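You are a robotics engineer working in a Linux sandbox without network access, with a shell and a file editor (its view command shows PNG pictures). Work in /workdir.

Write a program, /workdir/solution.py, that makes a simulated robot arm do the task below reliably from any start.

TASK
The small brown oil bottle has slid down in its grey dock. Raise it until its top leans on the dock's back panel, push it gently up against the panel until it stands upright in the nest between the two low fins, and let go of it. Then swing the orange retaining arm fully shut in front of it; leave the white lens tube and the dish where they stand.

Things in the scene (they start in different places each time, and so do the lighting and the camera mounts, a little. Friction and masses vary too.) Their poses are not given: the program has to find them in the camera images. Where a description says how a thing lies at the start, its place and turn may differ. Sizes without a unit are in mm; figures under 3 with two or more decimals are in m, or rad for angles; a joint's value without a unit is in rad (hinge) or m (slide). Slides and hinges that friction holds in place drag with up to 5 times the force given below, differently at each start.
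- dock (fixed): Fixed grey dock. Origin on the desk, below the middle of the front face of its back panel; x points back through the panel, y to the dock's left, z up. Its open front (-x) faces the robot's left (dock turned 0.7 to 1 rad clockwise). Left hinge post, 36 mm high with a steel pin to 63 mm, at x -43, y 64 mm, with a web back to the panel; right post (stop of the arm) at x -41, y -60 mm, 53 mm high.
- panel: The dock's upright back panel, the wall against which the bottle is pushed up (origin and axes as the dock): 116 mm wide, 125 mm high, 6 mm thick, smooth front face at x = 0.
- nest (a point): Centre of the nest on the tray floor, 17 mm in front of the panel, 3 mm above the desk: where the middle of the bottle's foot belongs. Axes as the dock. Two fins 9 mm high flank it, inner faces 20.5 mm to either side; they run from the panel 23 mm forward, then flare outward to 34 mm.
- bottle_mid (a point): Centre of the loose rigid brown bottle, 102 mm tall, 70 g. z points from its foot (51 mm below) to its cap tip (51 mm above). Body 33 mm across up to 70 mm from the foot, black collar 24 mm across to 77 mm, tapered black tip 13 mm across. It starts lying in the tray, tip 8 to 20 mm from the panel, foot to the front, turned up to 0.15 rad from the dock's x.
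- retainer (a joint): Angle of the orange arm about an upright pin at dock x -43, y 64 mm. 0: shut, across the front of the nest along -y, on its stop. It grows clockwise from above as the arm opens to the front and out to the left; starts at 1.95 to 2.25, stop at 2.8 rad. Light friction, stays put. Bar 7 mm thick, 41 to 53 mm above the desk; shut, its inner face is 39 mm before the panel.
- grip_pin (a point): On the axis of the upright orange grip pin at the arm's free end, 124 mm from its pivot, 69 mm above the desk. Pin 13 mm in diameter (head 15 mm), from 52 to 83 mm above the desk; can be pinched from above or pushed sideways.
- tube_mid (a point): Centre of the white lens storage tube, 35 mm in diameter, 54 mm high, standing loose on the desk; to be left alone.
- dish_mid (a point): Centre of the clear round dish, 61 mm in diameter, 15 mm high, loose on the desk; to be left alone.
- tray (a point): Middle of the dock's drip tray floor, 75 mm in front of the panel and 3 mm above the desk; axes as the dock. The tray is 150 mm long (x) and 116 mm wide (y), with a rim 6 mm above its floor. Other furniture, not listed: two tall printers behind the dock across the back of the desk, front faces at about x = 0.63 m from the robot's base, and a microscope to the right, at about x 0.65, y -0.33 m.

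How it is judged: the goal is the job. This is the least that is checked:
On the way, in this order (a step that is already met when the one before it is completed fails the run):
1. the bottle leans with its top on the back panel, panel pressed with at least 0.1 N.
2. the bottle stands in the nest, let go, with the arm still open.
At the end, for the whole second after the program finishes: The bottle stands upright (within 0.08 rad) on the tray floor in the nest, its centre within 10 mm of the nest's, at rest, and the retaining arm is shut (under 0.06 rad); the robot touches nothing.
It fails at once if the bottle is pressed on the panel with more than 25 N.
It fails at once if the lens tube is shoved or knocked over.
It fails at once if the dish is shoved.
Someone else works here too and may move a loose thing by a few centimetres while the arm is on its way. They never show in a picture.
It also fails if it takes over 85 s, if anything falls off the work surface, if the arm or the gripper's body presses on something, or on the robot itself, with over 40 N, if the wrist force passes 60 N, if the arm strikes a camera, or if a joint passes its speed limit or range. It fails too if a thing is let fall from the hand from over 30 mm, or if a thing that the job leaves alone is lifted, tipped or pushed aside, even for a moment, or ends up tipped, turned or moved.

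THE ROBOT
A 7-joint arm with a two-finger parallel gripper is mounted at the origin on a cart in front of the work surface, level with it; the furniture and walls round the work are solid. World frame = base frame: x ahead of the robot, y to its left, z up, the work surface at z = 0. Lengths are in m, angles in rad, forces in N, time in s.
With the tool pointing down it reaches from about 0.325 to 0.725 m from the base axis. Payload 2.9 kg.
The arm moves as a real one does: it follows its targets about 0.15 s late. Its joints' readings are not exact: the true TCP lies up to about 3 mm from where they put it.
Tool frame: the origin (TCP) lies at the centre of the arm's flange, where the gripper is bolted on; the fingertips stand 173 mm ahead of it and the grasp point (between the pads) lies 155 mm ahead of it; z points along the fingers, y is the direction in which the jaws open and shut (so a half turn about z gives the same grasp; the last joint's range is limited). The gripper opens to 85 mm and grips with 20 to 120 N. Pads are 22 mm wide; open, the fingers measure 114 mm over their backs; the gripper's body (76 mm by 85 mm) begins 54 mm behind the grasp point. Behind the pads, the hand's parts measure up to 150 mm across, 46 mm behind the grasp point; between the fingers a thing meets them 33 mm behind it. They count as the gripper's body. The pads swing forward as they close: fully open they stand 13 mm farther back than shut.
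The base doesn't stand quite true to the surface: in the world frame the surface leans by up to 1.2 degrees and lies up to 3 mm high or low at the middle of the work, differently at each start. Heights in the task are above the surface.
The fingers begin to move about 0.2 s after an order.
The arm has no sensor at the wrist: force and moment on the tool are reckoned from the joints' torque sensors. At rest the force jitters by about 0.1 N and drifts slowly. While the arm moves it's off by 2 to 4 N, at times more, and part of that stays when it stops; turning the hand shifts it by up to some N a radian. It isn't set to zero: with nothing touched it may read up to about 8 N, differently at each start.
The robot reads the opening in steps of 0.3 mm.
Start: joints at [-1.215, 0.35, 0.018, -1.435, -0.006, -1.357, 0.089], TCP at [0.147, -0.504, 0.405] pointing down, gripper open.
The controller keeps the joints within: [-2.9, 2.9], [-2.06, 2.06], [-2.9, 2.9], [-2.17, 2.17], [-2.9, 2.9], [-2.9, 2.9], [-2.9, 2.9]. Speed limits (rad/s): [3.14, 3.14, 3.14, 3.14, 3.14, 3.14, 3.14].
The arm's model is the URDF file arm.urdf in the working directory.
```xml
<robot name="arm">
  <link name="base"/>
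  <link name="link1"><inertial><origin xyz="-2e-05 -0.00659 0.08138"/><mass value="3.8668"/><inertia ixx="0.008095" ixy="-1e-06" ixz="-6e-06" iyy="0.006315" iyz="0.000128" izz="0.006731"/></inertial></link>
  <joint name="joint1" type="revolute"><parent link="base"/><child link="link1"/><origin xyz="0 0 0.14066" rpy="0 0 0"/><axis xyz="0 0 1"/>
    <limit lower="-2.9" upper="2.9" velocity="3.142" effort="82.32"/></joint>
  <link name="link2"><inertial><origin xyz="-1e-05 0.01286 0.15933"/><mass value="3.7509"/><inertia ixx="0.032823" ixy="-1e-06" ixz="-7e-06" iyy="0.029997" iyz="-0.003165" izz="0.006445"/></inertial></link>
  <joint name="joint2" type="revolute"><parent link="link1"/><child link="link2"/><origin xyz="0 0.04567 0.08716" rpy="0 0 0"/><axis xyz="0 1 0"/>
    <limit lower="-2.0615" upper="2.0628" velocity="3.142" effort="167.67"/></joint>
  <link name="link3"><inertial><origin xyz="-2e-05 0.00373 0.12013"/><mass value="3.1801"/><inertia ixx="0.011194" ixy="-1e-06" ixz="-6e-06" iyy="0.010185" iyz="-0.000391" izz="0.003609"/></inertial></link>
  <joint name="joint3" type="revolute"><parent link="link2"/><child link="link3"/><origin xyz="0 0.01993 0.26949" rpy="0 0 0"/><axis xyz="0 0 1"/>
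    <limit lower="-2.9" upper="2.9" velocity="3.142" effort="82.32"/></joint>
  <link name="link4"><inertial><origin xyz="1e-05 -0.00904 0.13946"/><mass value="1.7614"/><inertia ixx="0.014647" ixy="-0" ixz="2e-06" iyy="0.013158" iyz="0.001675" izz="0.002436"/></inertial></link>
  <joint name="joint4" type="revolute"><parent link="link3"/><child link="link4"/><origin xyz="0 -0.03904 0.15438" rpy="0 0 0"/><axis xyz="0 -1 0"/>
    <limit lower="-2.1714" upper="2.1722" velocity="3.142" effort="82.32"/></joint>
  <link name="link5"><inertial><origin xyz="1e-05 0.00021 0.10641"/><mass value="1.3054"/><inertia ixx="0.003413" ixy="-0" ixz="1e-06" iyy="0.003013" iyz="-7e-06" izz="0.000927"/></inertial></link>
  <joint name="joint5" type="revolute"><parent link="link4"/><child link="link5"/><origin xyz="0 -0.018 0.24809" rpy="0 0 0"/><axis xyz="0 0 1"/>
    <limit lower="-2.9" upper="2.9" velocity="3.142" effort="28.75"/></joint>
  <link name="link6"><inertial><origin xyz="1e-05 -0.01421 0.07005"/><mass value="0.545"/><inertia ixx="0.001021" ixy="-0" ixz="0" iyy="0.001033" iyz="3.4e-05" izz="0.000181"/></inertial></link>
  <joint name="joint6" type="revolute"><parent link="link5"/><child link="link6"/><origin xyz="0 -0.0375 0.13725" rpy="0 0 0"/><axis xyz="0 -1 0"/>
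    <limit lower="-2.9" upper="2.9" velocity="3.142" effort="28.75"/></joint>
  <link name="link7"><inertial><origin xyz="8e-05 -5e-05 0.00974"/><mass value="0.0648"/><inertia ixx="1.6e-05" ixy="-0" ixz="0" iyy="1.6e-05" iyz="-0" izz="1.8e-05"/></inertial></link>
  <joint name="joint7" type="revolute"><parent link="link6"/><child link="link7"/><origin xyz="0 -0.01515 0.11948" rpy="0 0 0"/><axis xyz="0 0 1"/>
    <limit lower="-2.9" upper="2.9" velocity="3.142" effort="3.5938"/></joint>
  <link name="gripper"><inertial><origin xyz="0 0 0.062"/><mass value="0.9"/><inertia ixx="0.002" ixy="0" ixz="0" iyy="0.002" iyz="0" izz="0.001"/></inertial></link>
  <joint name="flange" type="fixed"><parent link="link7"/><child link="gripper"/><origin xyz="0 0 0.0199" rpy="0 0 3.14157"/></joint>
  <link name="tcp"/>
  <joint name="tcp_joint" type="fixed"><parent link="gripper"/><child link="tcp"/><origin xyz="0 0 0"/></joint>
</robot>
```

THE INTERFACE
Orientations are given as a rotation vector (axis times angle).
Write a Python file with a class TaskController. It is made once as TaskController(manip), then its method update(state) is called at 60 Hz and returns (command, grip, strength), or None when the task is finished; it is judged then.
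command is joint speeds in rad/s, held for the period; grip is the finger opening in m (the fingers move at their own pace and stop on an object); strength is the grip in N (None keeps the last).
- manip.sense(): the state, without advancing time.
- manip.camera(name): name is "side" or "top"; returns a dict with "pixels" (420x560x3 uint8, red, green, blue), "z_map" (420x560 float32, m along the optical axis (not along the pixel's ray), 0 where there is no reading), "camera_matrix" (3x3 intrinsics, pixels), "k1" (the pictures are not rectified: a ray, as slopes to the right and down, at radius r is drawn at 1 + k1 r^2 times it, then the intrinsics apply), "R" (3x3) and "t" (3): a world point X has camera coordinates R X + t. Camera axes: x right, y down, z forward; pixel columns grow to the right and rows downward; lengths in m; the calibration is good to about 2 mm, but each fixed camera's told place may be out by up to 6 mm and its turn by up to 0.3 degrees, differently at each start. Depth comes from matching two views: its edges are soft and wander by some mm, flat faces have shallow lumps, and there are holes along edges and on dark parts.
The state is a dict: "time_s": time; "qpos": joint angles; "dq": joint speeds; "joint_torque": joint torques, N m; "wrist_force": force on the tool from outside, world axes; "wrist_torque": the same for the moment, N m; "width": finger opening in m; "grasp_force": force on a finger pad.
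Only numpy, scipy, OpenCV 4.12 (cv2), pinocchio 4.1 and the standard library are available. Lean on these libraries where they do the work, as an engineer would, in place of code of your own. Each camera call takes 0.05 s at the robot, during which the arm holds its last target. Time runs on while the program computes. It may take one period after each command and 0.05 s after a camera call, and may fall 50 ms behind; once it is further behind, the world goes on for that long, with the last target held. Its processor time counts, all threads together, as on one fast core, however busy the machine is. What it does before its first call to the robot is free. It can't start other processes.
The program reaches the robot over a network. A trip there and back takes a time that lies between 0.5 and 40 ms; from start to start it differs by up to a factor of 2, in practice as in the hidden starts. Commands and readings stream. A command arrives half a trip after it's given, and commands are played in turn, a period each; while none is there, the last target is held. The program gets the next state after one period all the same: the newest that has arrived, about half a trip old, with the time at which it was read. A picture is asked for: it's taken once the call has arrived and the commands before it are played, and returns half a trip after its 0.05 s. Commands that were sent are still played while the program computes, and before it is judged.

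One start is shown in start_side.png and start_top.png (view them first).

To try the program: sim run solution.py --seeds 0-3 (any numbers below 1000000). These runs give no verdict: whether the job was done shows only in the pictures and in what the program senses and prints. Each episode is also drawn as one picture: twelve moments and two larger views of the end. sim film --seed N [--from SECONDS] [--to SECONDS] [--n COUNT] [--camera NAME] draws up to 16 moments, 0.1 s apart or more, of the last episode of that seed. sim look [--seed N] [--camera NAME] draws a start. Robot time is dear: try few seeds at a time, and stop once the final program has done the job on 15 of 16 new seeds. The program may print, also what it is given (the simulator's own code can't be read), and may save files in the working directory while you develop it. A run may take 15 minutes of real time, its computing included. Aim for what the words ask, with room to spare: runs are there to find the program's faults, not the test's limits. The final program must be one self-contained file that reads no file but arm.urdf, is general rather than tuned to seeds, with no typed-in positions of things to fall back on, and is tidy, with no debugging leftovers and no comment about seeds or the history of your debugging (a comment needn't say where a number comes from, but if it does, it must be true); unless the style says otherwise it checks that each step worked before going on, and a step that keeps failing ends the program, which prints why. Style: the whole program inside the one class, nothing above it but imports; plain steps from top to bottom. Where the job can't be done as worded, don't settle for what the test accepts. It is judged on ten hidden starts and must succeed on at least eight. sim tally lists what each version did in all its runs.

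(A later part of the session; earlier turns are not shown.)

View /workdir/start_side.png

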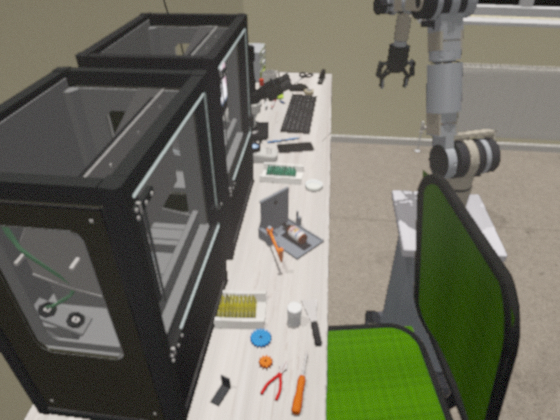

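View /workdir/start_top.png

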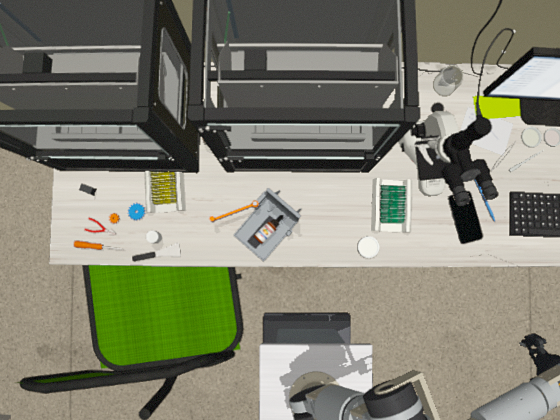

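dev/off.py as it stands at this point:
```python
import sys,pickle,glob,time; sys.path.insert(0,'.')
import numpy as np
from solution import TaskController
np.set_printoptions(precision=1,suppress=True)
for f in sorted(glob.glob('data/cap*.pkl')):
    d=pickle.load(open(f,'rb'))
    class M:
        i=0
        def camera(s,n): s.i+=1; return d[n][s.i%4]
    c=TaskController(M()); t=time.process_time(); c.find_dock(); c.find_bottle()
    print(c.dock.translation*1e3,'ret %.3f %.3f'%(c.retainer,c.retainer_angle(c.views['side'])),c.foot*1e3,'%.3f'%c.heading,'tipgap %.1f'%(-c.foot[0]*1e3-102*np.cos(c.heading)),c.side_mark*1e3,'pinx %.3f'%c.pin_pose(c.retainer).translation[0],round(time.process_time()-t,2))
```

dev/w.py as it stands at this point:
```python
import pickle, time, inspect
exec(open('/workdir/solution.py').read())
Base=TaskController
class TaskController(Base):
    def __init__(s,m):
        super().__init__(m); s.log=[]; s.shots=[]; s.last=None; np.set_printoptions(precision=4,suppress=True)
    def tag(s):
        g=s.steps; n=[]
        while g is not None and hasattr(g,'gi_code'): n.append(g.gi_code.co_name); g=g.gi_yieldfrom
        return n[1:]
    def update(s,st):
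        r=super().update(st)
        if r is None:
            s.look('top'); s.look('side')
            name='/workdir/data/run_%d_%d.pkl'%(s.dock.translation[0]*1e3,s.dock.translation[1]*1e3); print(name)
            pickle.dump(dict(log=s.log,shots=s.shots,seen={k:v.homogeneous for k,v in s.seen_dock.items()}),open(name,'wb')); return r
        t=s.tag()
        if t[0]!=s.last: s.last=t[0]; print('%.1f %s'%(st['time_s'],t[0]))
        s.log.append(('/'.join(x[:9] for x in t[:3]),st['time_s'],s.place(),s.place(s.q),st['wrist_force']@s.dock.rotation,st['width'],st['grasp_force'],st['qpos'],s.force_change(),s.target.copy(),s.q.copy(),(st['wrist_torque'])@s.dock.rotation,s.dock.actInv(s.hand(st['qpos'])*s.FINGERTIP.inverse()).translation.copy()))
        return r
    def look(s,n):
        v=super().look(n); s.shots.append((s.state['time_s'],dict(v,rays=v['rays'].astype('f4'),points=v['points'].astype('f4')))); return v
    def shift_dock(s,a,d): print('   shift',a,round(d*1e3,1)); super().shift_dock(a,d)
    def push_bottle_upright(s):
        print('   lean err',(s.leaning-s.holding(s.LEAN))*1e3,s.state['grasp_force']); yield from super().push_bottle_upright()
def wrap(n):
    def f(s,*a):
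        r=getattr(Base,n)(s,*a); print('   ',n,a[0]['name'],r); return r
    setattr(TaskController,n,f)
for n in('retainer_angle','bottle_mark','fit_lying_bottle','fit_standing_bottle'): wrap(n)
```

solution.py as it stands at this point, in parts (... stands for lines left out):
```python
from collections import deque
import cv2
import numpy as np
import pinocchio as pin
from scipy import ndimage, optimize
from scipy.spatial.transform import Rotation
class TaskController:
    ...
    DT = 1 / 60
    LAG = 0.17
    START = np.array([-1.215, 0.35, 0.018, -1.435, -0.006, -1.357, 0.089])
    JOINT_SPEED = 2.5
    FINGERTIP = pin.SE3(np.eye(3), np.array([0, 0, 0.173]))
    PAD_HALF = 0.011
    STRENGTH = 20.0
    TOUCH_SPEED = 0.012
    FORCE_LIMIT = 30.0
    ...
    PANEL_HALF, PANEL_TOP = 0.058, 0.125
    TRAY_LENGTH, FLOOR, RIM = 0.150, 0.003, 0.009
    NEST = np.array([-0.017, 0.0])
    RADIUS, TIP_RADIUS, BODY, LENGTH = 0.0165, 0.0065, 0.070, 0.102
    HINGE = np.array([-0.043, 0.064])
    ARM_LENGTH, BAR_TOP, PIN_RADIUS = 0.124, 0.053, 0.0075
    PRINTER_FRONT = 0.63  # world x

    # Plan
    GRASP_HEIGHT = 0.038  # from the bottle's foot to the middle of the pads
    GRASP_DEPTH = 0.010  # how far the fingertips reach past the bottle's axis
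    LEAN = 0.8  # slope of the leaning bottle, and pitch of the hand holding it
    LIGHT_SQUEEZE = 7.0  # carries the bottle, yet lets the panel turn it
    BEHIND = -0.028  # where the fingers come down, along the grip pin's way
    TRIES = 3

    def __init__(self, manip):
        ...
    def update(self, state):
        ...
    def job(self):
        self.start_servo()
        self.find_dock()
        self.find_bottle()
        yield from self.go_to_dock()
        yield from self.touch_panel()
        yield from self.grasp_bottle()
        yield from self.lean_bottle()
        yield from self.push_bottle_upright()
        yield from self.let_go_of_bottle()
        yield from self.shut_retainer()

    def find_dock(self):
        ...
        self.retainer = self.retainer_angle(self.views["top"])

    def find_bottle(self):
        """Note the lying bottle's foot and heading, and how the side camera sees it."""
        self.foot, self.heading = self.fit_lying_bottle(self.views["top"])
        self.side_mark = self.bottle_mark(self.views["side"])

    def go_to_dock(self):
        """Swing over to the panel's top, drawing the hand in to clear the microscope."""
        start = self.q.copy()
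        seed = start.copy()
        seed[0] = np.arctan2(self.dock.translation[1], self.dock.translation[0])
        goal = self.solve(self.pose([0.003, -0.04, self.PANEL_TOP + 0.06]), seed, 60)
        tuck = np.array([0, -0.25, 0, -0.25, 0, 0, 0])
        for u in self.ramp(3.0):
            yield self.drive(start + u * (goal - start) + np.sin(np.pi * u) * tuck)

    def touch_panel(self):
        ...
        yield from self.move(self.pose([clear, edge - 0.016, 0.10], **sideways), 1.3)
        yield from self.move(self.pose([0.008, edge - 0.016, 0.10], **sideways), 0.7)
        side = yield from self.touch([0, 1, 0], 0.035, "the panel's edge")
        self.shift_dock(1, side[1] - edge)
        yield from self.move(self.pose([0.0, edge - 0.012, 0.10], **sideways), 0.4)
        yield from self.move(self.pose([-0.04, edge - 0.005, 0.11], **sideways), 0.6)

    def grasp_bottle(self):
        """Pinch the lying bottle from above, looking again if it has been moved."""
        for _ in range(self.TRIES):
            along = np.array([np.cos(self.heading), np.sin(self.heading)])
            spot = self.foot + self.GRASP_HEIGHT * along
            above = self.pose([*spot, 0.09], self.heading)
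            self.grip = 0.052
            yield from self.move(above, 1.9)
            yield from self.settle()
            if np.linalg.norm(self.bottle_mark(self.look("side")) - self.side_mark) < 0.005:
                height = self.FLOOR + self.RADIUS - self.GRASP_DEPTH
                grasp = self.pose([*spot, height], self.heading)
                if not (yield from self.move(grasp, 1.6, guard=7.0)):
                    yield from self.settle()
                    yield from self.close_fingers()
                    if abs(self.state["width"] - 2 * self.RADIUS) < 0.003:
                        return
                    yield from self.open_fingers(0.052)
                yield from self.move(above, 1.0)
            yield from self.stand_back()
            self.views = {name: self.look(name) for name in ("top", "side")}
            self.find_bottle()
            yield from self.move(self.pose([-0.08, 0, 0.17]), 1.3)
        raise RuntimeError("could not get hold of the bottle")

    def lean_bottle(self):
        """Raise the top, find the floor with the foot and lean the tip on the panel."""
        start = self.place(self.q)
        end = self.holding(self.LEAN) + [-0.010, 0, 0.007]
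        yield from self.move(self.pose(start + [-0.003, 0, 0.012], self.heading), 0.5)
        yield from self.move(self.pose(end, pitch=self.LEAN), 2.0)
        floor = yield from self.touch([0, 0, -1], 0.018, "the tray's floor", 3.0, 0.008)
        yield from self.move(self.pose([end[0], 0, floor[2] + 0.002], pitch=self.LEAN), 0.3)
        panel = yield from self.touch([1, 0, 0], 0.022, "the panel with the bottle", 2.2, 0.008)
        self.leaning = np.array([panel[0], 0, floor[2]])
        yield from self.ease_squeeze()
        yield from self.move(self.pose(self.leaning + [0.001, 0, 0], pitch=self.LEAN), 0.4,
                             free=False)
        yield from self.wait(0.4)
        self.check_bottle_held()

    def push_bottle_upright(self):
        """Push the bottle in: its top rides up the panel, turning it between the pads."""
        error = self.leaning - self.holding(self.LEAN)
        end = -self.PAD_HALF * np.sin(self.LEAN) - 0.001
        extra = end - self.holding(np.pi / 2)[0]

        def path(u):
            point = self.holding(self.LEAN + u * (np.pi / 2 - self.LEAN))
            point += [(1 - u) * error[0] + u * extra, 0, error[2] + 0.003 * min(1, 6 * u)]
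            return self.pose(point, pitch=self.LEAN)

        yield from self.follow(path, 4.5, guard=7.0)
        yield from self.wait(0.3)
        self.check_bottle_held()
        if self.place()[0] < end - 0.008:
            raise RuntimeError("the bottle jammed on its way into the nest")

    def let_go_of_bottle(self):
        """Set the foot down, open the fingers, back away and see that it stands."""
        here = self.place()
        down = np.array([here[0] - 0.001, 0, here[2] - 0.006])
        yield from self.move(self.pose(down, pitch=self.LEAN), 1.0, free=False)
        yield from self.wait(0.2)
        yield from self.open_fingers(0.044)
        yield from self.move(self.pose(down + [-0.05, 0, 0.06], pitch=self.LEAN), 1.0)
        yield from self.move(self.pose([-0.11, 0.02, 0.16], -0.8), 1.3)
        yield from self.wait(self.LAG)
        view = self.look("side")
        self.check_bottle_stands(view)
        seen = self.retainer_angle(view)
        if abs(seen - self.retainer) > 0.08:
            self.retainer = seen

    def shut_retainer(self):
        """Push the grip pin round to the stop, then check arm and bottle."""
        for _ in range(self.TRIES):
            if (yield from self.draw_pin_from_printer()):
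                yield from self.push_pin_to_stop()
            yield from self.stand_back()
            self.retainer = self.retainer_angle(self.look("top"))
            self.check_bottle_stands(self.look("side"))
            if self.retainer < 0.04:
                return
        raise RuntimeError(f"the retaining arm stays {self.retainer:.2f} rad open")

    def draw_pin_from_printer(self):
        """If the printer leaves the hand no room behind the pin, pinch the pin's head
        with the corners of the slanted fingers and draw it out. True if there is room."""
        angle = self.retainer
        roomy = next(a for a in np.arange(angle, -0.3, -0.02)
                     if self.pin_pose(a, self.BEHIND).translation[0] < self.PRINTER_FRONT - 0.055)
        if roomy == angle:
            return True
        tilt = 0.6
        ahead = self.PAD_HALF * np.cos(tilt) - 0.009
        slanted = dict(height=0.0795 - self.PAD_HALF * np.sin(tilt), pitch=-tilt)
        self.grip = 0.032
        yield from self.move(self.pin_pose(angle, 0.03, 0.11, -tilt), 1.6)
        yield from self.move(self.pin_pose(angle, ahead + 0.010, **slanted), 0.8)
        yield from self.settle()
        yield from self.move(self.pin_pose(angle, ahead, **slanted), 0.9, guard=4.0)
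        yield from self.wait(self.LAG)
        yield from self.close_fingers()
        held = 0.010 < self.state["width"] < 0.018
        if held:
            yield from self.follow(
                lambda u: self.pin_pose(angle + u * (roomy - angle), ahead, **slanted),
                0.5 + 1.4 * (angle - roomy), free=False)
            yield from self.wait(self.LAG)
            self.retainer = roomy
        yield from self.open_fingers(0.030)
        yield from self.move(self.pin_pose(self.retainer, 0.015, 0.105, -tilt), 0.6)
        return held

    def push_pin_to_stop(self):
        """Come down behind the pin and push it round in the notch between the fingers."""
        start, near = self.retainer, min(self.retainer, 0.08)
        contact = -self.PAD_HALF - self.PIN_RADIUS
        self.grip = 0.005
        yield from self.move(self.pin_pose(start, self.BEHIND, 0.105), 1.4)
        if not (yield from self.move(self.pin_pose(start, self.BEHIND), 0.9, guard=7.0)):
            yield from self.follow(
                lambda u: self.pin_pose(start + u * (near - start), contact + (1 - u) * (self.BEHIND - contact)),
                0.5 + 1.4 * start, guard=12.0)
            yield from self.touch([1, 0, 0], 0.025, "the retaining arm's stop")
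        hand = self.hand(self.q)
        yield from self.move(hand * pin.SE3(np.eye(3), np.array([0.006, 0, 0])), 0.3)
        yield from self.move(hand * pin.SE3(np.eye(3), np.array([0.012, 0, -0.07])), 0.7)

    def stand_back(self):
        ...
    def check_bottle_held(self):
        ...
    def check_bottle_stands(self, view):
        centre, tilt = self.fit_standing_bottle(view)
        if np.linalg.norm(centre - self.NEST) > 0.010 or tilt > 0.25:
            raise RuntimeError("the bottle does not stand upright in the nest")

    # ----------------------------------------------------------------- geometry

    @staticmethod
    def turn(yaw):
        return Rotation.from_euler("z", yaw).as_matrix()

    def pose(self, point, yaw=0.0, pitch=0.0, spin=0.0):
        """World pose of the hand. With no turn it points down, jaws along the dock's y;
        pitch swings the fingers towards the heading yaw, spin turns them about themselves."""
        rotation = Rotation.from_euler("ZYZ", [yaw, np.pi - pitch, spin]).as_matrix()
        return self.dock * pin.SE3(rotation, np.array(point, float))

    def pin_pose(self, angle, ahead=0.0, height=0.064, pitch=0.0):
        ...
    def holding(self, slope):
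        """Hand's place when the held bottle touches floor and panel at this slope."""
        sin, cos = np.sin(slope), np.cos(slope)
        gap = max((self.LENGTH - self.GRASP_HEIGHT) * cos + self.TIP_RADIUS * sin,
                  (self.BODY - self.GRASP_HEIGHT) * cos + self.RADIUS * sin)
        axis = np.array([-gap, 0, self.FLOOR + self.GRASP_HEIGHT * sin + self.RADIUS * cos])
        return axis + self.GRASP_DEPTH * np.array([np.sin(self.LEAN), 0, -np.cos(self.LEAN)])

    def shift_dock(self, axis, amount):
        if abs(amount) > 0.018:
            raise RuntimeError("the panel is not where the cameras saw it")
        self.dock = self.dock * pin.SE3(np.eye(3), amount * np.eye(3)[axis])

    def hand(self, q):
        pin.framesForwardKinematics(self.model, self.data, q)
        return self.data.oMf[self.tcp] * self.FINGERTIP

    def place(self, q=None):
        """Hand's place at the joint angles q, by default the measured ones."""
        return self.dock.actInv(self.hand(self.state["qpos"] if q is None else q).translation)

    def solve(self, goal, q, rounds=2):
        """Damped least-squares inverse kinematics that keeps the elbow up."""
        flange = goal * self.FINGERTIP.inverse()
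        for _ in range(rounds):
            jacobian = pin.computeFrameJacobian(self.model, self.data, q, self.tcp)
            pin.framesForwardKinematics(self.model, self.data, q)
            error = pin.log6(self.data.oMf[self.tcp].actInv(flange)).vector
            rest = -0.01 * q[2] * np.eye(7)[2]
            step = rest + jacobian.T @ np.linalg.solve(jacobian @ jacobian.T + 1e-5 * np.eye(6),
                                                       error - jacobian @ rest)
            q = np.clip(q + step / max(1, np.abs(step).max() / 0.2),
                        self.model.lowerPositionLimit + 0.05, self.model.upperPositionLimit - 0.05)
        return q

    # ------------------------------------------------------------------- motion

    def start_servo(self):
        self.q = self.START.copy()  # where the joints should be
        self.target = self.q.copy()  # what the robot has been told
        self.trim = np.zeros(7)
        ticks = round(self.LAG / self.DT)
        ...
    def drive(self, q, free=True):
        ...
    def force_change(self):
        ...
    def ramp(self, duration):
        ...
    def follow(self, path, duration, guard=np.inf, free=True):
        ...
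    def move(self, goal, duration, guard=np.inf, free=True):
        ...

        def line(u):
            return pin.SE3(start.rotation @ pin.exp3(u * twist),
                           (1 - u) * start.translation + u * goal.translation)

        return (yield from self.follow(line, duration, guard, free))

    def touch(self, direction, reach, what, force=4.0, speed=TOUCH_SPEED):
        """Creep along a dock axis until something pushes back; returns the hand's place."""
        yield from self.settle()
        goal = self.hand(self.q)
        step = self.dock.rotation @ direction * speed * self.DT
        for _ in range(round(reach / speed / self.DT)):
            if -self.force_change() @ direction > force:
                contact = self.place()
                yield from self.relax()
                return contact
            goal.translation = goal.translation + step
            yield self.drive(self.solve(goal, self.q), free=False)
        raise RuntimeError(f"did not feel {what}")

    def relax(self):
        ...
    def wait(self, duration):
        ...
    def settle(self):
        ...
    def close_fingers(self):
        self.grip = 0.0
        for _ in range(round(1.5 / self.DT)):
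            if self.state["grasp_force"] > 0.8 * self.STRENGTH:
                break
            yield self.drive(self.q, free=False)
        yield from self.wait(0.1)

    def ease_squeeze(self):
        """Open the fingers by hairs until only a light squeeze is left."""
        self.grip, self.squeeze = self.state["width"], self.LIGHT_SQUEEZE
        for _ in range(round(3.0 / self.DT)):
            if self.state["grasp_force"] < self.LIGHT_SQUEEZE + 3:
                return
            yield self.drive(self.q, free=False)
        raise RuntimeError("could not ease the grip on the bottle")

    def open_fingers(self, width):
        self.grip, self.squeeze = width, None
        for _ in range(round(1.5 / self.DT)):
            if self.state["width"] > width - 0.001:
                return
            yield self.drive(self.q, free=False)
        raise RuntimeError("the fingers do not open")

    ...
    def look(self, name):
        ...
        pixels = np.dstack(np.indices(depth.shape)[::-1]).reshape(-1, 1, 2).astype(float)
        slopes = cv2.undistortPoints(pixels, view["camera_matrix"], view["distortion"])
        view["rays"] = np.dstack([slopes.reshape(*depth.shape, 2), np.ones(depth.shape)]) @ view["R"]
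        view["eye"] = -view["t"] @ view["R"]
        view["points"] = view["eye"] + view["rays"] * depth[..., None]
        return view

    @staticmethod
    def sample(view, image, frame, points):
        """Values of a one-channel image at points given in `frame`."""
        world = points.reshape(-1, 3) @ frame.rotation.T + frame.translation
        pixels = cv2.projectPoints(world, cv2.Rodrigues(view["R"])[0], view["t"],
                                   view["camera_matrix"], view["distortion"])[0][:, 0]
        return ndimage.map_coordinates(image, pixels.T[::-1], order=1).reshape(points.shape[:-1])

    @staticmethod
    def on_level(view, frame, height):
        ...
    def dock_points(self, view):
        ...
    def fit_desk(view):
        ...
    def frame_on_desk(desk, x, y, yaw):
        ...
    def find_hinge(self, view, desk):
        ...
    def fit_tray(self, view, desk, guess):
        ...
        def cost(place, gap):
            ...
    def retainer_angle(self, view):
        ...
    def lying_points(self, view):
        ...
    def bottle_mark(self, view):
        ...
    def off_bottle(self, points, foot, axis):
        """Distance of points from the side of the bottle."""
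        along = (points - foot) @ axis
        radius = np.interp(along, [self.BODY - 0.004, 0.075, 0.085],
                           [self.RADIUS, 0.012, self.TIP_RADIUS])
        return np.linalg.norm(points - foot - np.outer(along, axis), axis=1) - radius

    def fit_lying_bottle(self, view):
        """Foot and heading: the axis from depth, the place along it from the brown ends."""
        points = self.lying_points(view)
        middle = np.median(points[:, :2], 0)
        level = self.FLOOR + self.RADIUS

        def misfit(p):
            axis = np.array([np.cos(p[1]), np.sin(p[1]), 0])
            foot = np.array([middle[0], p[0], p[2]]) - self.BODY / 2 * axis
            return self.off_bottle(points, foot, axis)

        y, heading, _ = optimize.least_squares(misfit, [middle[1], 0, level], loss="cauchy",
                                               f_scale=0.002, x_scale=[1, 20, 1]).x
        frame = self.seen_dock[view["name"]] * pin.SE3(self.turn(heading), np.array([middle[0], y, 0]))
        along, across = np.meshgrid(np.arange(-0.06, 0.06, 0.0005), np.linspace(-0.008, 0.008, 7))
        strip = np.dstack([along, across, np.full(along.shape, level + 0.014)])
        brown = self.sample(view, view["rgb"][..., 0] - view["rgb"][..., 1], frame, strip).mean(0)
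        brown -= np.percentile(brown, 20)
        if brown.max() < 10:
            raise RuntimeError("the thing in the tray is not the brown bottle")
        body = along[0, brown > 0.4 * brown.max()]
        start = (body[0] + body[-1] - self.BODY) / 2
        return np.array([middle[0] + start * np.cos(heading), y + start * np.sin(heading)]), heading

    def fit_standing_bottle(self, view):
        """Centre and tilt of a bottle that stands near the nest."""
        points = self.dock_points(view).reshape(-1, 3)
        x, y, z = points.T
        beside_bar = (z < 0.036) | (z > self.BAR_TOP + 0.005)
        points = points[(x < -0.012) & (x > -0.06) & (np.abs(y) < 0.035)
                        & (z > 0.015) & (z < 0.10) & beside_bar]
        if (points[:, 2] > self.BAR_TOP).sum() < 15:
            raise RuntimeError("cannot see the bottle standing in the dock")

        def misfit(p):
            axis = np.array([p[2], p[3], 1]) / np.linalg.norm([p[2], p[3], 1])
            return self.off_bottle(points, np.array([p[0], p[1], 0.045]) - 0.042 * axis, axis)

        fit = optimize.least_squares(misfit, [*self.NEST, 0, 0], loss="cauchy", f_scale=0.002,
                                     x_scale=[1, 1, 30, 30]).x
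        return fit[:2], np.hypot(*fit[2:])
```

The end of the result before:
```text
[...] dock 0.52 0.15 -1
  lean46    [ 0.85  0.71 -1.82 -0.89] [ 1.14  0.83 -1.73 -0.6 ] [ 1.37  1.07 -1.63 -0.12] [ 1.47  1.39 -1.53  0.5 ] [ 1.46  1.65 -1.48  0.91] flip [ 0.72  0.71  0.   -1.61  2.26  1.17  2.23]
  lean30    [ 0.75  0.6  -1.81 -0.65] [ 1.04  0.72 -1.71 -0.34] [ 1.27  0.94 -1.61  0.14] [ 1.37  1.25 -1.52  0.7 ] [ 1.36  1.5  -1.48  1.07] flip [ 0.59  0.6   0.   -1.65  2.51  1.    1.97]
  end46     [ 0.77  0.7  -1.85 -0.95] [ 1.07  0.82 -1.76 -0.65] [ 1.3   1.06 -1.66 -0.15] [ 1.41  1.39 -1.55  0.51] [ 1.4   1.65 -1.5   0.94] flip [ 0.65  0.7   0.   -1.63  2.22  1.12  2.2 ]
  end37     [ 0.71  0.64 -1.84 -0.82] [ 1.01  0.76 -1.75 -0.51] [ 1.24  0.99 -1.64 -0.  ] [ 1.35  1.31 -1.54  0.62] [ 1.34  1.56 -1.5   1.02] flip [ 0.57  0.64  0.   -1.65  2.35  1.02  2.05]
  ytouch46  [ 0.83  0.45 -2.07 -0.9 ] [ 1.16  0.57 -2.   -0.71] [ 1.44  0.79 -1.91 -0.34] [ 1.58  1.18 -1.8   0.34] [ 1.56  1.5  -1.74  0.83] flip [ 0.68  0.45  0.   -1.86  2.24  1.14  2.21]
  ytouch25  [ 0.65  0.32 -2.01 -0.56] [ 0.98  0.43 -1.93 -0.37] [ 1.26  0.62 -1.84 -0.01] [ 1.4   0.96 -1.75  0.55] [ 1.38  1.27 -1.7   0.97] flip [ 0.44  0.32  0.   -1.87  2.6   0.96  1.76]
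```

```bash
cd /workdir; python3 - <<'E'
s=open('solution.py').read()
def rep(a,b,n=1):
    global s
    assert s.count(a)>=1,a
    s=s.replace(a,b)
def between(a,b,new):
    global s
    i=s.index(a);j=s.index(b,i);s=s[:i]+new+s[j:]
between("    GRASP_HEIGHT =","    BEHIND","""    GRASP_HEIGHT = 0.040  # from the bottle's foot to the middle of the pads
    GRASP_DEPTH = 0.009  # how far the fingertips reach past the bottle's axis
    POSTURES = ((0.8, 0.0), (0.8, -0.3), (0.8, -0.55), (0.7, -0.55), (0.62, -0.7), (0.55, -0.8))
    LIGHT_SQUEEZE = 4.5  # carries the bottle, yet lets the panel turn it
""")
rep("        self.find_bottle()\n        yield from self.go_to_dock()","        self.find_bottle()\n        self.choose_posture()\n        yield from self.go_to_dock()")
between("    def go_to_dock","    def grasp_bottle",'''    def choose_posture(self):
        """Pick the hand's pitch for the push and the elbow's swivel. Near the robot the
        elbow cannot bend enough, so it swivels outward and the hand stays steeper."""
        for self.pitch, self.swivel in self.POSTURES:
            self.slope = min(0.8, self.pitch + 0.15)  # of the leaning bottle
            leaning = self.pose(self.holding(self.slope) - [0.01, 0, 0], pitch=self.pitch)
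            if self.solve(leaning, self.facing_dock(), 200)[3] > -2.10:
                return
        raise RuntimeError("the dock is too close to the robot")

    def go_to_dock(self):
        """Swing over to the panel's top, drawing the hand in to clear the microscope."""
        start = self.q.copy()
        goal = self.solve(self.pose([0.003, -0.04, self.PANEL_TOP + 0.06]), self.facing_dock(), 200)
        tuck = np.array([0, -0.25, 0, -0.25, 0, 0, 0])
        for u in self.ramp(3.0):
            yield self.drive(start + u * (goal - start) + np.sin(np.pi * u) * tuck)

    def touch_panel(self):
        """Correct the dock's place by touching the panel's top, face and right edge."""
        yield from self.move(self.pose([0.003, -0.04, self.PANEL_TOP + 0.016]), 0.8)
        top = yield from self.touch([0, 0, -1], 0.035, "the panel's top")
        self.shift_dock(2, top[2] - self.PANEL_TOP)
        yield from self.move(self.pose([0.003, -0.04, self.PANEL_TOP + 0.015]), 0.4)

        pitch = self.pitch - 0.3
        corner = self.PAD_HALF * np.cos(pitch)
        clear = -corner - 0.016
        yield from self.move(self.pose([clear - 0.003, -0.04, 0.135], pitch=pitch), 1.1)
        yield from self.move(self.pose([clear, -0.04, 0.105], pitch=pitch), 0.6)
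        face = yield from self.touch([1, 0, 0], 0.035, "the panel's face")
        self.shift_dock(0, face[0] + corner)
        yield from self.move(self.pose([clear, -0.04, 0.105], pitch=pitch), 0.4)

        edge = -self.PANEL_HALF - self.PAD_HALF
        sideways = dict(pitch=pitch, spin=np.pi / 2)
        yield from self.move(self.pose([clear, edge - 0.017, 0.11], **sideways), 1.3)
        yield from self.move(self.pose([0.006, edge - 0.017, 0.11], **sideways), 0.7)
        side = yield from self.touch([0, 1, 0], 0.035, "the panel's edge")
        self.shift_dock(1, side[1] - edge)
        yield from self.move(self.pose([0.003, edge - 0.012, 0.11], **sideways), 0.4)
        yield from self.move(self.pose([-0.035, edge - 0.008, 0.135], **sideways), 0.6)

''')
rep("""            above = self.pose([*spot, 0.09], self.heading)
""","""            height = self.FLOOR + self.RADIUS
            on_axis = self.pose([*spot, height], self.heading, self.pitch - self.slope)
            grasp = self.nudge(on_axis, [0, 0, self.GRASP_DEPTH])
            above = self.pose([spot[0] - 0.005, spot[1], 0.09], self.heading)
""")
rep("""                height = self.FLOOR + self.RADIUS - self.GRASP_DEPTH
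                grasp = self.pose([*spot, height], self.heading)
""","")
rep("yield from self.move(above, 1.9)","yield from self.move(above, 1.7)")
between("    def lean_bottle","    def shut_retainer",'''    def lean_bottle(self):
        """Raise the top, bring it against the panel and set the foot on the floor."""
        lifted = self.pose(self.place(self.q) + [-0.003, 0, 0.012], self.heading, self.pitch - self.slope)
        yield from self.move(lifted, 0.5)
        yield from self.move(self.pose(self.holding(self.slope) + [-0.008, 0, 0.006], pitch=self.pitch), 2.0)
        yield from self.touch([1, 0, 0], 0.025, "the panel with the bottle's top", 2.0, 0.008)
        self.leaning = yield from self.touch([0, 0, -1], 0.018, "the floor with the bottle's foot",
                                             3.0, 0.008, drift=[0.4, 0, 0])
        yield from self.wait(0.4)
        self.check_bottle_held()

    def push_bottle_upright(self):
        """Ease the squeeze and push the bottle in, its foot just clear of the floor:
        its top rides up the panel, which turns it upright between the pads."""
        offset = self.leaning - self.holding(self.slope)
        end = -self.PAD_HALF * np.cos(self.pitch) - 0.003
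        extra = end - self.holding(np.pi / 2)[0]

        def path(u):
            point = self.holding(self.slope + u * (np.pi / 2 - self.slope))
            point += [(1 - u) * offset[0] + u * extra, 0, offset[2] + 0.003 * min(1, 10 * u)]
            return self.pose(point, pitch=self.pitch)

        self.grip, self.squeeze = self.state["width"], self.LIGHT_SQUEEZE
        yield from self.follow(path, 5.0, guard=8.0)
        yield from self.wait(0.2)
        self.check_bottle_held()
        if self.place()[0] < end - 0.008:
            raise RuntimeError("the bottle jammed on its way into the nest")

    def let_go_of_bottle(self):
        """Set the foot down, open the fingers, back away and see that it stands."""
        down = self.place() * [1, 0, 1] - [0.001, 0, 0.005]
        yield from self.move(self.pose(down, pitch=self.pitch), 0.9, free=False)
        yield from self.wait(0.3)
        yield from self.open_fingers(0.046)
        yield from self.move(self.pose(down + [-0.045, 0, 0.055], pitch=self.pitch), 1.1)
        self.swivel = 0.0
        yield from self.move(self.pose([-0.10, 0.02, 0.16], -0.8), 1.4)
        yield from self.wait(self.LAG)
        view = self.look("side")
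        self.check_bottle_stands(view)
        seen = self.retainer_angle(view)
        if abs(seen - self.retainer) > 0.08:
            self.retainer = seen

''')
rep("tilt = 0.6","tilt = 0.45")
rep("""        yield from self.move(hand * pin.SE3(np.eye(3), np.array([0.006, 0, 0])), 0.3)
        yield from self.move(hand * pin.SE3(np.eye(3), np.array([0.012, 0, -0.07])), 0.7)""",
"""        yield from self.move(self.nudge(hand, [0.006, 0, 0]), 0.3)
        yield from self.move(self.nudge(hand, [0.012, 0, -0.07]), 0.7)""")
rep("""    def pose(self, point""","""    @staticmethod
    def nudge(frame, offset):
        return frame * pin.SE3(np.eye(3), np.array(offset, float))

    def pose(self, point""")
rep("self.dock * pin.SE3(np.eye(3), amount * np.eye(3)[axis])","self.nudge(self.dock, amount * np.eye(3)[axis])")
rep("np.array([np.sin(self.LEAN), 0, -np.cos(self.LEAN)])","np.array([np.sin(self.pitch), 0, -np.cos(self.pitch)])")
between("    def solve(","    # ------------------------------------------------------------------- motion",'''    def facing_dock(self):
        """The start posture turned to the dock: a first guess for `solve`."""
        return np.r_[np.arctan2(*self.dock.translation[1::-1]), self.START[1:]]

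    def solve(self, goal, q, rounds=2):
        """Damped least-squares inverse kinematics; joint 3 creeps to the chosen swivel."""
        flange = goal * self.FINGERTIP.inverse()
        for _ in range(rounds):
            jacobian = pin.computeFrameJacobian(self.model, self.data, q, self.tcp)
            pin.framesForwardKinematics(self.model, self.data, q)
            error = pin.log6(self.data.oMf[self.tcp].actInv(flange)).vector
            creep = np.clip(0.05 * (self.swivel - q[2]), -0.005, 0.005)
            step = np.linalg.lstsq(np.vstack([jacobian, 0.02 * np.eye(7)[2], 0.003 * np.eye(7)]),
                                   np.r_[error, 0.02 * creep, np.zeros(7)], rcond=None)[0]
            q = q + step / max(1, np.abs(step).max() / 0.2)
        return q

''')
rep("""        if free:
""","""        if np.any(np.abs(q) > self.model.upperPositionLimit - 0.02):
            raise RuntimeError("a joint has run out of range")
        if free:
""")
rep("force=4.0, speed=TOUCH_SPEED):","force=4.0, speed=TOUCH_SPEED, drift=(0, 0, 0)):")
rep("self.dock.rotation @ direction * speed","self.dock.rotation @ np.add(direction, drift) * speed")
between("    def ease_squeeze","    def open_fingers","")
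between("    def fit_lying_bottle","    def fit_standing_bottle",'''    def fit_lying_bottle(self, view):
        """Foot and heading, from the brown glass showing at both ends of the label."""
        points = self.lying_points(view)[:, :2]
        middle = points.mean(0)
        axis = np.linalg.svd(points - middle, full_matrices=False)[2][0]
        axis *= np.sign(axis[0])
        along, across = np.meshgrid(np.arange(-0.06, 0.05, 0.0005), np.arange(-0.024, 0.0245, 0.001))
        grid = middle + along[..., None] * axis + across[..., None] * [-axis[1], axis[0]]
        red, green, _ = view["rgb"].transpose(2, 0, 1)
        brown = self.sample(view, (red - green) / (green + 60), self.seen_dock[view["name"]],
                            np.dstack([grid, np.full(along.shape, self.FLOOR + self.RADIUS)]))
        brown = np.maximum(brown - np.median(brown) - 0.05, 0)
        profile = brown.sum(0)
        body = along[0, profile > 0.3 * profile.max()]
        if len(body) == 0 or not 0.05 < np.ptp(body) < 0.085:
            raise RuntimeError("the thing in the tray does not look like the brown bottle")
        foot, shoulder = (np.average(grid.reshape(-1, 2), 0, (brown * end).ravel())
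                          for end in (along < body[0] + 0.006, along > body[-1] - 0.006))
        heading = np.arctan2(*(shoulder - foot)[::-1])
        return foot - 0.002 * np.array([np.cos(heading), np.sin(heading)]), heading

''')
open('solution.py','w').write(s)
s=open('dev/w.py').read()
rep("s.holding(s.LEAN))*1e3,s.state['grasp_force']","s.holding(s.slope))*1e3,s.state['width'],'posture',s.pitch,s.swivel")
open('dev/w.py','w').write(s)
E
cat > dev/dry.py <<'E'
import sys; sys.path.insert(0,'.')
import numpy as np, pinocchio as pin
from solution import TaskController
np.set_printoptions(precision=2,suppress=True,linewidth=200)
class Dry(TaskController):
    def find_dock(s): s.dock=pin.SE3(s.turn(s.P[2]),np.array([*s.P[:2],0])); s.retainer=s.P[3]
    def find_bottle(s): s.foot=np.array([s.P[4],0]); s.heading=s.P[5]; s.side_mark=np.zeros(2)
    def look(s,n): return None
    def bottle_mark(s,v): return np.zeros(2)
    def check_bottle_stands(s,v): pass
    def retainer_angle(s,v): return 0 if s.pushed else s.retainer
    pushed=False
    def touch(s,d,reach,what,force=4,speed=.012,drift=(0,0,0)):
        L=.016 if "panel's" in what else .007
        if 'stop' in what: s.pushed=True
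        yield from s.wait(.4)
        yield from s.move(s.dock*pin.SE3(np.eye(3),L*np.add(d,drift))*s.dock.inverse()*s.hand(s.q),L/speed+.3)
        return s.place(s.q)
    def solve(s,g,q,rounds=2):
        r=super().solve(g,q,rounds)
        if rounds==2: s.err=max(s.err,np.linalg.norm(s.hand(r).translation-g.translation))
        return r
rng=np.random.default_rng(0)
cases=[(x,y,w,r,-.11,0) for x in(.52,.61) for y in(-.055,.16) for w in(-.7,-1) for r in(1.95,2.25)]+[(rng.uniform(.515,.61),rng.uniform(-.05,.155),rng.uniform(-1,-.7),rng.uniform(1.95,2.25),rng.uniform(-.122,-.11),rng.uniform(-.15,.15)) for _ in range(24)]
for P in cases:
    c=Dry(None);c.P=P;c.err=0;q=c.START.copy();Q=[];t=0;tags=[]
    while True:
        g=c.steps;n=[]
        while g is not None: n.append(g.gi_code.co_name);g=g.gi_yieldfrom
        w=c.grip if c.grip>0 else(.014 if 'draw_pin_from_printer' in n else .032)
        import io,contextlib; b=io.StringIO()
        with contextlib.redirect_stdout(b): r=c.update(dict(time_s=t,qpos=q,wrist_force=np.zeros(3),width=w,grasp_force=c.squeeze or 20))
        if r is None: break
        q=q+r[0]/60;t+=1/60;Q.append(q);tags.append(n[1] if len(n)>1 else '')
    Q=np.array(Q)
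    if not len(Q): print(np.array(P),b.getvalue().strip());continue
    pr=[];ch=[]
    for q in Q[::5]:
        pin.forwardKinematics(c.model,c.data,q);M=c.data.oMi
        pts=[M[6].act(np.array([0,y,0.])) for y in(-.03,.085)]
        pr.append(max(p[0] for p in pts)+.045)
        arm=[M[2].act(np.array([0,.02,z])) for z in np.linspace(.1,.42,8)]
        chair=np.linspace([.17,.25,.34],[.1,.7,.36],20)
        ch.append(min(np.linalg.norm(chair-a,axis=1).min() for a in arm+[M[4].translation])-.07)
    v=abs(np.diff(Q,axis=0))*60
    print(np.array(P[:4]),c.pitch,'T %.0f q4 %.2f(%s) |q6| %.2f q7'%(t,Q[:,3].min(),tags[Q[:,3].argmin()][:5],abs(Q[:,5]).min()),np.array([Q[:,6].min(),Q[:,6].max()]),'q5 %.2f v %.1f(%s) err %.1f wristx %.3f(%s) chair %.3f'%(abs(Q[:,4]).max(),v.max(),tags[v.max(1).argmax()][:5],c.err*1e3,max(pr),tags[5*np.argmax(pr)][:5],min(ch)),'' if 'Done' in b.getvalue() else b.getvalue().strip())
E
export OMP_NUM_THREADS=1; python3 dev/off.py; python3 dev/dry.py
```

```text
[606.6   7.5  -4.1] ret 2.253 2.270 [-115.9    4.4] -0.114 tipgap 14.6 [-87.4   3.5] pinx 0.646 0.31
[522.6 138.9   0.7] ret 2.214 2.202 [-112.9    4.6] 0.076 tipgap 11.2 [-84.2  12.8] pinx 0.562 0.31
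[577.4   4.    3.8] ret 2.036 2.023 [-119.6   -0.1] -0.086 tipgap 17.9 [-94.1   1.8] pinx 0.560 0.35
[600.9 104.9  -1.5] ret 2.005 1.996 [-116.8   -1. ] -0.023 tipgap 14.8 [-85.9   2.7] pinx 0.561 0.31
[575.2 -35.9   3.5] ret 1.979 1.955 [-108.1    2.1] -0.033 tipgap 6.1 [-81.9   4.1] pinx 0.564 0.34
[575.4  76.1  -4.5] ret 2.053 2.040 [-120.6    2.3] -0.088 tipgap 19.0 [-88.7   5.2] pinx 0.545 0.34
[550.8  13.7  -1.8] ret 2.250 2.232 [-114.4   -0.5] -0.105 tipgap 13.0 [-88.   -1.8] pinx 0.592 0.26
[553.  144.    3.8] ret 2.249 2.249 [-118.5    4.2] 0.102 tipgap 17.0 [-91.4  13.4] pinx 0.582 0.25
[602.  -45.1  -4.2] ret 2.002 1.977 [-114.    -4.4] 0.096 tipgap 12.4 [-87.5   4.6] pinx 0.608 0.25
[573.9 151.2  -6.5] ret 2.070 2.045 [-112.7    5.7] 0.123 tipgap 11.5 [-79.9  16.1] pinx 0.551 0.23
[561.3  88.7   4.1] ret 2.038 2.010 [-110.9   -0.1] -0.050 tipgap 9.0 [-79.8   2.8] pinx 0.533 0.29
[525.   42.6  -1.9] ret 2.191 2.153 [-121.     8.8] -0.114 tipgap 19.7 [-91.6   7.1] pinx 0.559 0.33
[ 0.52 -0.06 -0.7   1.95 -0.11  0.  ] Stopped at 0.0 s: the dock is too close to the robot.
[ 0.52 -0.06 -0.7   2.25 -0.11  0.  ] Stopped at 0.0 s: the dock is too close to the robot.
[ 0.52 -0.06 -1.    1.95] 0.7 T 45 q4 -2.09(push_) |q6| 0.45 q7 [-2.51  0.14] q5 0.88 v 2.0(grasp) err 0.0 wristx 0.604(shut_) chair 0.082 
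[ 0.52 -0.06 -1.    2.25] 0.7 T 51 q4 -2.09(push_) |q6| 0.36 q7 [-2.51  1.04] q5 0.88 v 2.2(shut_) err 0.0 wristx 0.623(shut_) chair 0.082 
[ 0.52  0.16 -0.7   1.95] 0.8 T 45 q4 -2.15(touch) |q6| 0.71 q7 [-2.37  0.3 ] q5 1.24 v 2.2(grasp) err 0.0 wristx 0.549(shut_) chair 0.086 
[ 0.52  0.16 -0.7   2.25] 0.8 T 46 q4 -2.15(touch) |q6| 0.71 q7 [-2.37  0.48] q5 1.24 v 2.2(grasp) err 0.0 wristx 0.586(shut_) chair 0.065 
[ 0.52  0.16 -1.    1.95] 0.8 T 45 q4 -2.01(touch) |q6| 0.85 q7 [-2.07  0.53] q5 0.93 v 2.1(grasp) err 0.0 wristx 0.608(shut_) chair 0.055 
[ 0.52  0.16 -1.    2.25] 0.8 T 51 q4 -2.01(touch) |q6| 0.59 q7 [-2.06  1.31] q5 0.93 v 2.1(shut_) err 0.0 wristx 0.627(shut_) chair 0.045 
[ 0.61 -0.06 -0.7   1.95] 0.7 T 50 q4 -2.07(lean_) |q6| 0.21 q7 [-2.81  0.09] q5 1.33 v 2.3(lean_) err 0.0 wristx 0.663(touch) chair 0.066 
[ 0.61 -0.06 -0.7   2.25] 0.7 T 51 q4 -2.07(lean_) |q6| 0.21 q7 [-2.81  0.3 ] q5 1.33 v 2.3(lean_) err 0.0 wristx 0.663(touch) chair 0.066 
[ 0.61 -0.06 -1.    1.95] 0.8 T 51 q4 -1.99(touch) |q6| 0.40 q7 [-2.51  0.24] q5 1.31 v 2.1(grasp) err 0.0 wristx 0.629(touch) chair 0.097 
[ 0.61 -0.06 -1.    2.25] 0.8 T 51 q4 -1.99(touch) |q6| 0.41 q7 [-2.51  0.82] q5 1.31 v 2.1(grasp) err 0.0 wristx 0.629(touch) chair 0.097 
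[ 0.61  0.16 -0.7   1.95] 0.8 T 51 q4 -1.92(touch) |q6| 0.43 q7 [-2.37  0.3 ] q5 1.23 v 2.1(grasp) err 0.0 wristx 0.636(touch) chair 0.045 
[ 0.61  0.16 -0.7   2.25] 0.8 T 51 q4 -1.92(touch) |q6| 0.44 q7 [-2.37  0.83] q5 1.23 v 2.1(grasp) err 0.0 wristx 0.636(touch) chair 0.045 
[ 0.61  0.16 -1.    1.95] 0.8 T 51 q4 -1.77(touch) |q6| 0.46 q7 [-2.07  0.77] q5 0.94 v 2.0(grasp) err 0.0 wristx 0.628(go_to) chair 0.044 
[ 0.61  0.16 -1.    2.25] 0.8 T 51 q4 -1.77(touch) |q6| 0.46 q7 [-2.07  1.11] q5 0.94 v 2.0(grasp) err 0.0 wristx 0.628(go_to) chair 0.044 
[ 0.58  0.01 -0.99  1.95] 0.8 T 50 q4 -2.06(touch) |q6| 0.37 q7 [-2.41  0.52] q5 1.23 v 2.3(grasp) err 0.0 wristx 0.625(shut_) chair 0.091 
[ 0.57  0.1  -0.84  2.23] 0.8 T 51 q4 -2.04(touch) |q6| 0.40 q7 [-2.36  0.98] q5 1.21 v 2.1(shut_) err 0.0 wristx 0.626(shut_) chair 0.065 
[ 0.6  -0.04 -0.78  2.  ] 0.8 T 50 q4 -2.08(lean_) |q6| 0.33 q7 [-2.71  0.09] q5 1.45 v 2.2(lean_) err 0.0 wristx 0.645(touch) chair 0.065 
[ 0.54  0.04 -0.99  1.99] 0.8 T 50 q4 -2.12(touch) |q6| 0.37 q7 [-2.34  0.78] q5 1.17 v 2.2(grasp) err 0.0 wristx 0.624(shut_) chair 0.084 
[ 0.57  0.03 -0.7   2.24] 0.7 T 50 q4 -2.07(lean_) |q6| 0.33 q7 [-2.67  0.68] q5 1.04 v 2.0(shut_) err 0.0 wristx 0.625(shut_) chair 0.056 
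[ 0.58  0.03 -0.96  2.17] 0.8 T 51 q4 -2.04(touch) |q6| 0.38 q7 [-2.39  0.9 ] q5 1.21 v 2.0(grasp) err 0.0 wristx 0.624(shut_) chair 0.087 
[ 0.56  0.13 -0.72  2.06] 0.8 T 46 q4 -2.08(touch) |q6| 0.72 q7 [-2.41  0.25] q5 1.29 v 2.1(grasp) err 0.0 wristx 0.606(shut_) chair 0.064 
[ 0.57  0.02 -0.88  2.22] 0.8 T 51 q4 -2.11(touch) |q6| 0.36 q7 [-2.48  0.88] q5 1.34 v 2.2(grasp) err 0.0 wristx 0.623(shut_) chair 0.088 
[ 0.52  0.12 -0.76  2.02] 0.8 T 11 q4 -2.15(touch) |q6| 0.78 q7 [-2.11  0.09] q5 0.73 v 1.8(touch) err 0.0 wristx 0.547(touch) chair 0.144 Stopped at 11.3 s: a joint has run out of range.
[ 0.55 -0.02 -0.86  2.19] 0.7 T 50 q4 -2.08(lean_) |q6| 0.35 q7 [-2.58  0.78] q5 0.95 v 2.0(shut_) err 0.0 wristx 0.624(shut_) chair 0.076 
[ 0.55 -0.01 -0.97  2.12] 0.8 T 51 q4 -2.14(touch) |q6| 0.35 q7 [-2.45  0.84] q5 1.30 v 2.2(grasp) err 0.0 wristx 0.623(shut_) chair 0.094 
[ 0.53  0.14 -0.89  1.98] 0.8 T 45 q4 -2.05(touch) |q6| 0.79 q7 [-2.21  0.42] q5 1.07 v 2.2(grasp) err 0.0 wristx 0.604(shut_) chair 0.062 
[ 0.56  0.15 -0.85  2.08] 0.8 T 51 q4 -2.02(touch) |q6| 0.48 q7 [-2.25  0.9 ] q5 1.10 v 2.2(grasp) err 0.0 wristx 0.627(shut_) chair 0.048 
[ 0.61  0.04 -0.77  2.1 ] 0.8 T 51 q4 -2.03(lean_) |q6| 0.40 q7 [-2.54  0.46] q5 1.41 v 2.2(grasp) err 0.0 wristx 0.626(touch) chair 0.084 
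[ 0.55  0.1  -0.79  2.23] 0.8 T 51 q4 -2.11(touch) |q6| 0.45 q7 [-2.41  0.98] q5 1.28 v 2.2(grasp) err 0.0 wristx 0.626(shut_) chair 0.064 
[ 0.6   0.15 -1.    2.21] 0.8 T 51 q4 -1.81(touch) |q6| 0.45 q7 [-2.1   1.07] q5 0.96 v 2.1(grasp) err 0.0 wristx 0.627(shut_) chair 0.050 
[ 0.53  0.15 -0.73  2.2 ] 0.8 T 46 q4 -2.13(touch) |q6| 0.73 q7 [-2.36  0.43] q5 1.23 v 2.0(grasp) err 0.0 wristx 0.595(shut_) chair 0.064 
[ 0.59  0.14 -0.92  2.11] 0.8 T 51 q4 -1.90(touch) |q6| 0.42 q7 [-2.19  0.92] q5 1.04 v 2.2(grasp) err 0.0 wristx 0.627(shut_) chair 0.054 
[ 0.52  0.1  -0.82  1.96] 0.8 T 45 q4 -2.13(touch) |q6| 0.67 q7 [-2.38  0.25] q5 1.09 v 2.1(grasp) err 0.0 wristx 0.571(shut_) chair 0.092 
[ 0.59  0.06 -0.72  1.97] 0.8 T 45 q4 -2.06(lean_) |q6| 0.55 q7 [-2.57  0.09] q5 1.34 v 2.0(grasp) err 0.0 wristx 0.620(shut_) chair 0.082 
[ 0.55  0.04 -0.71  2.12] 0.62 T 45 q4 -2.02(lean_) |q6| 0.31 q7 [-2.66  0.18] q5 0.70 v 1.8(touch) err 0.0 wristx 0.597(shut_) chair 0.043 
[ 0.6  -0.   -0.96  2.04] 0.8 T 51 q4 -2.01(touch) |q6| 0.40 q7 [-2.45  0.55] q5 1.26 v 2.1(grasp) err 0.0 wristx 0.625(shut_) chair 0.092 
[ 0.59  0.06 -0.91  2.07] 0.8 T 51 q4 -2.00(touch) |q6| 0.40 q7 [-2.36  0.74] q5 1.18 v 2.1(grasp) err 0.0 wristx 0.626(shut_) chair 0.078 
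[ 0.61  0.03 -0.83  2.13] 0.8 T 51 q4 -2.02(touch) |q6| 0.40 q7 [-2.52  0.58] q5 1.36 v 2.0(grasp) err 0.0 wristx 0.625(shut_) chair 0.087
```

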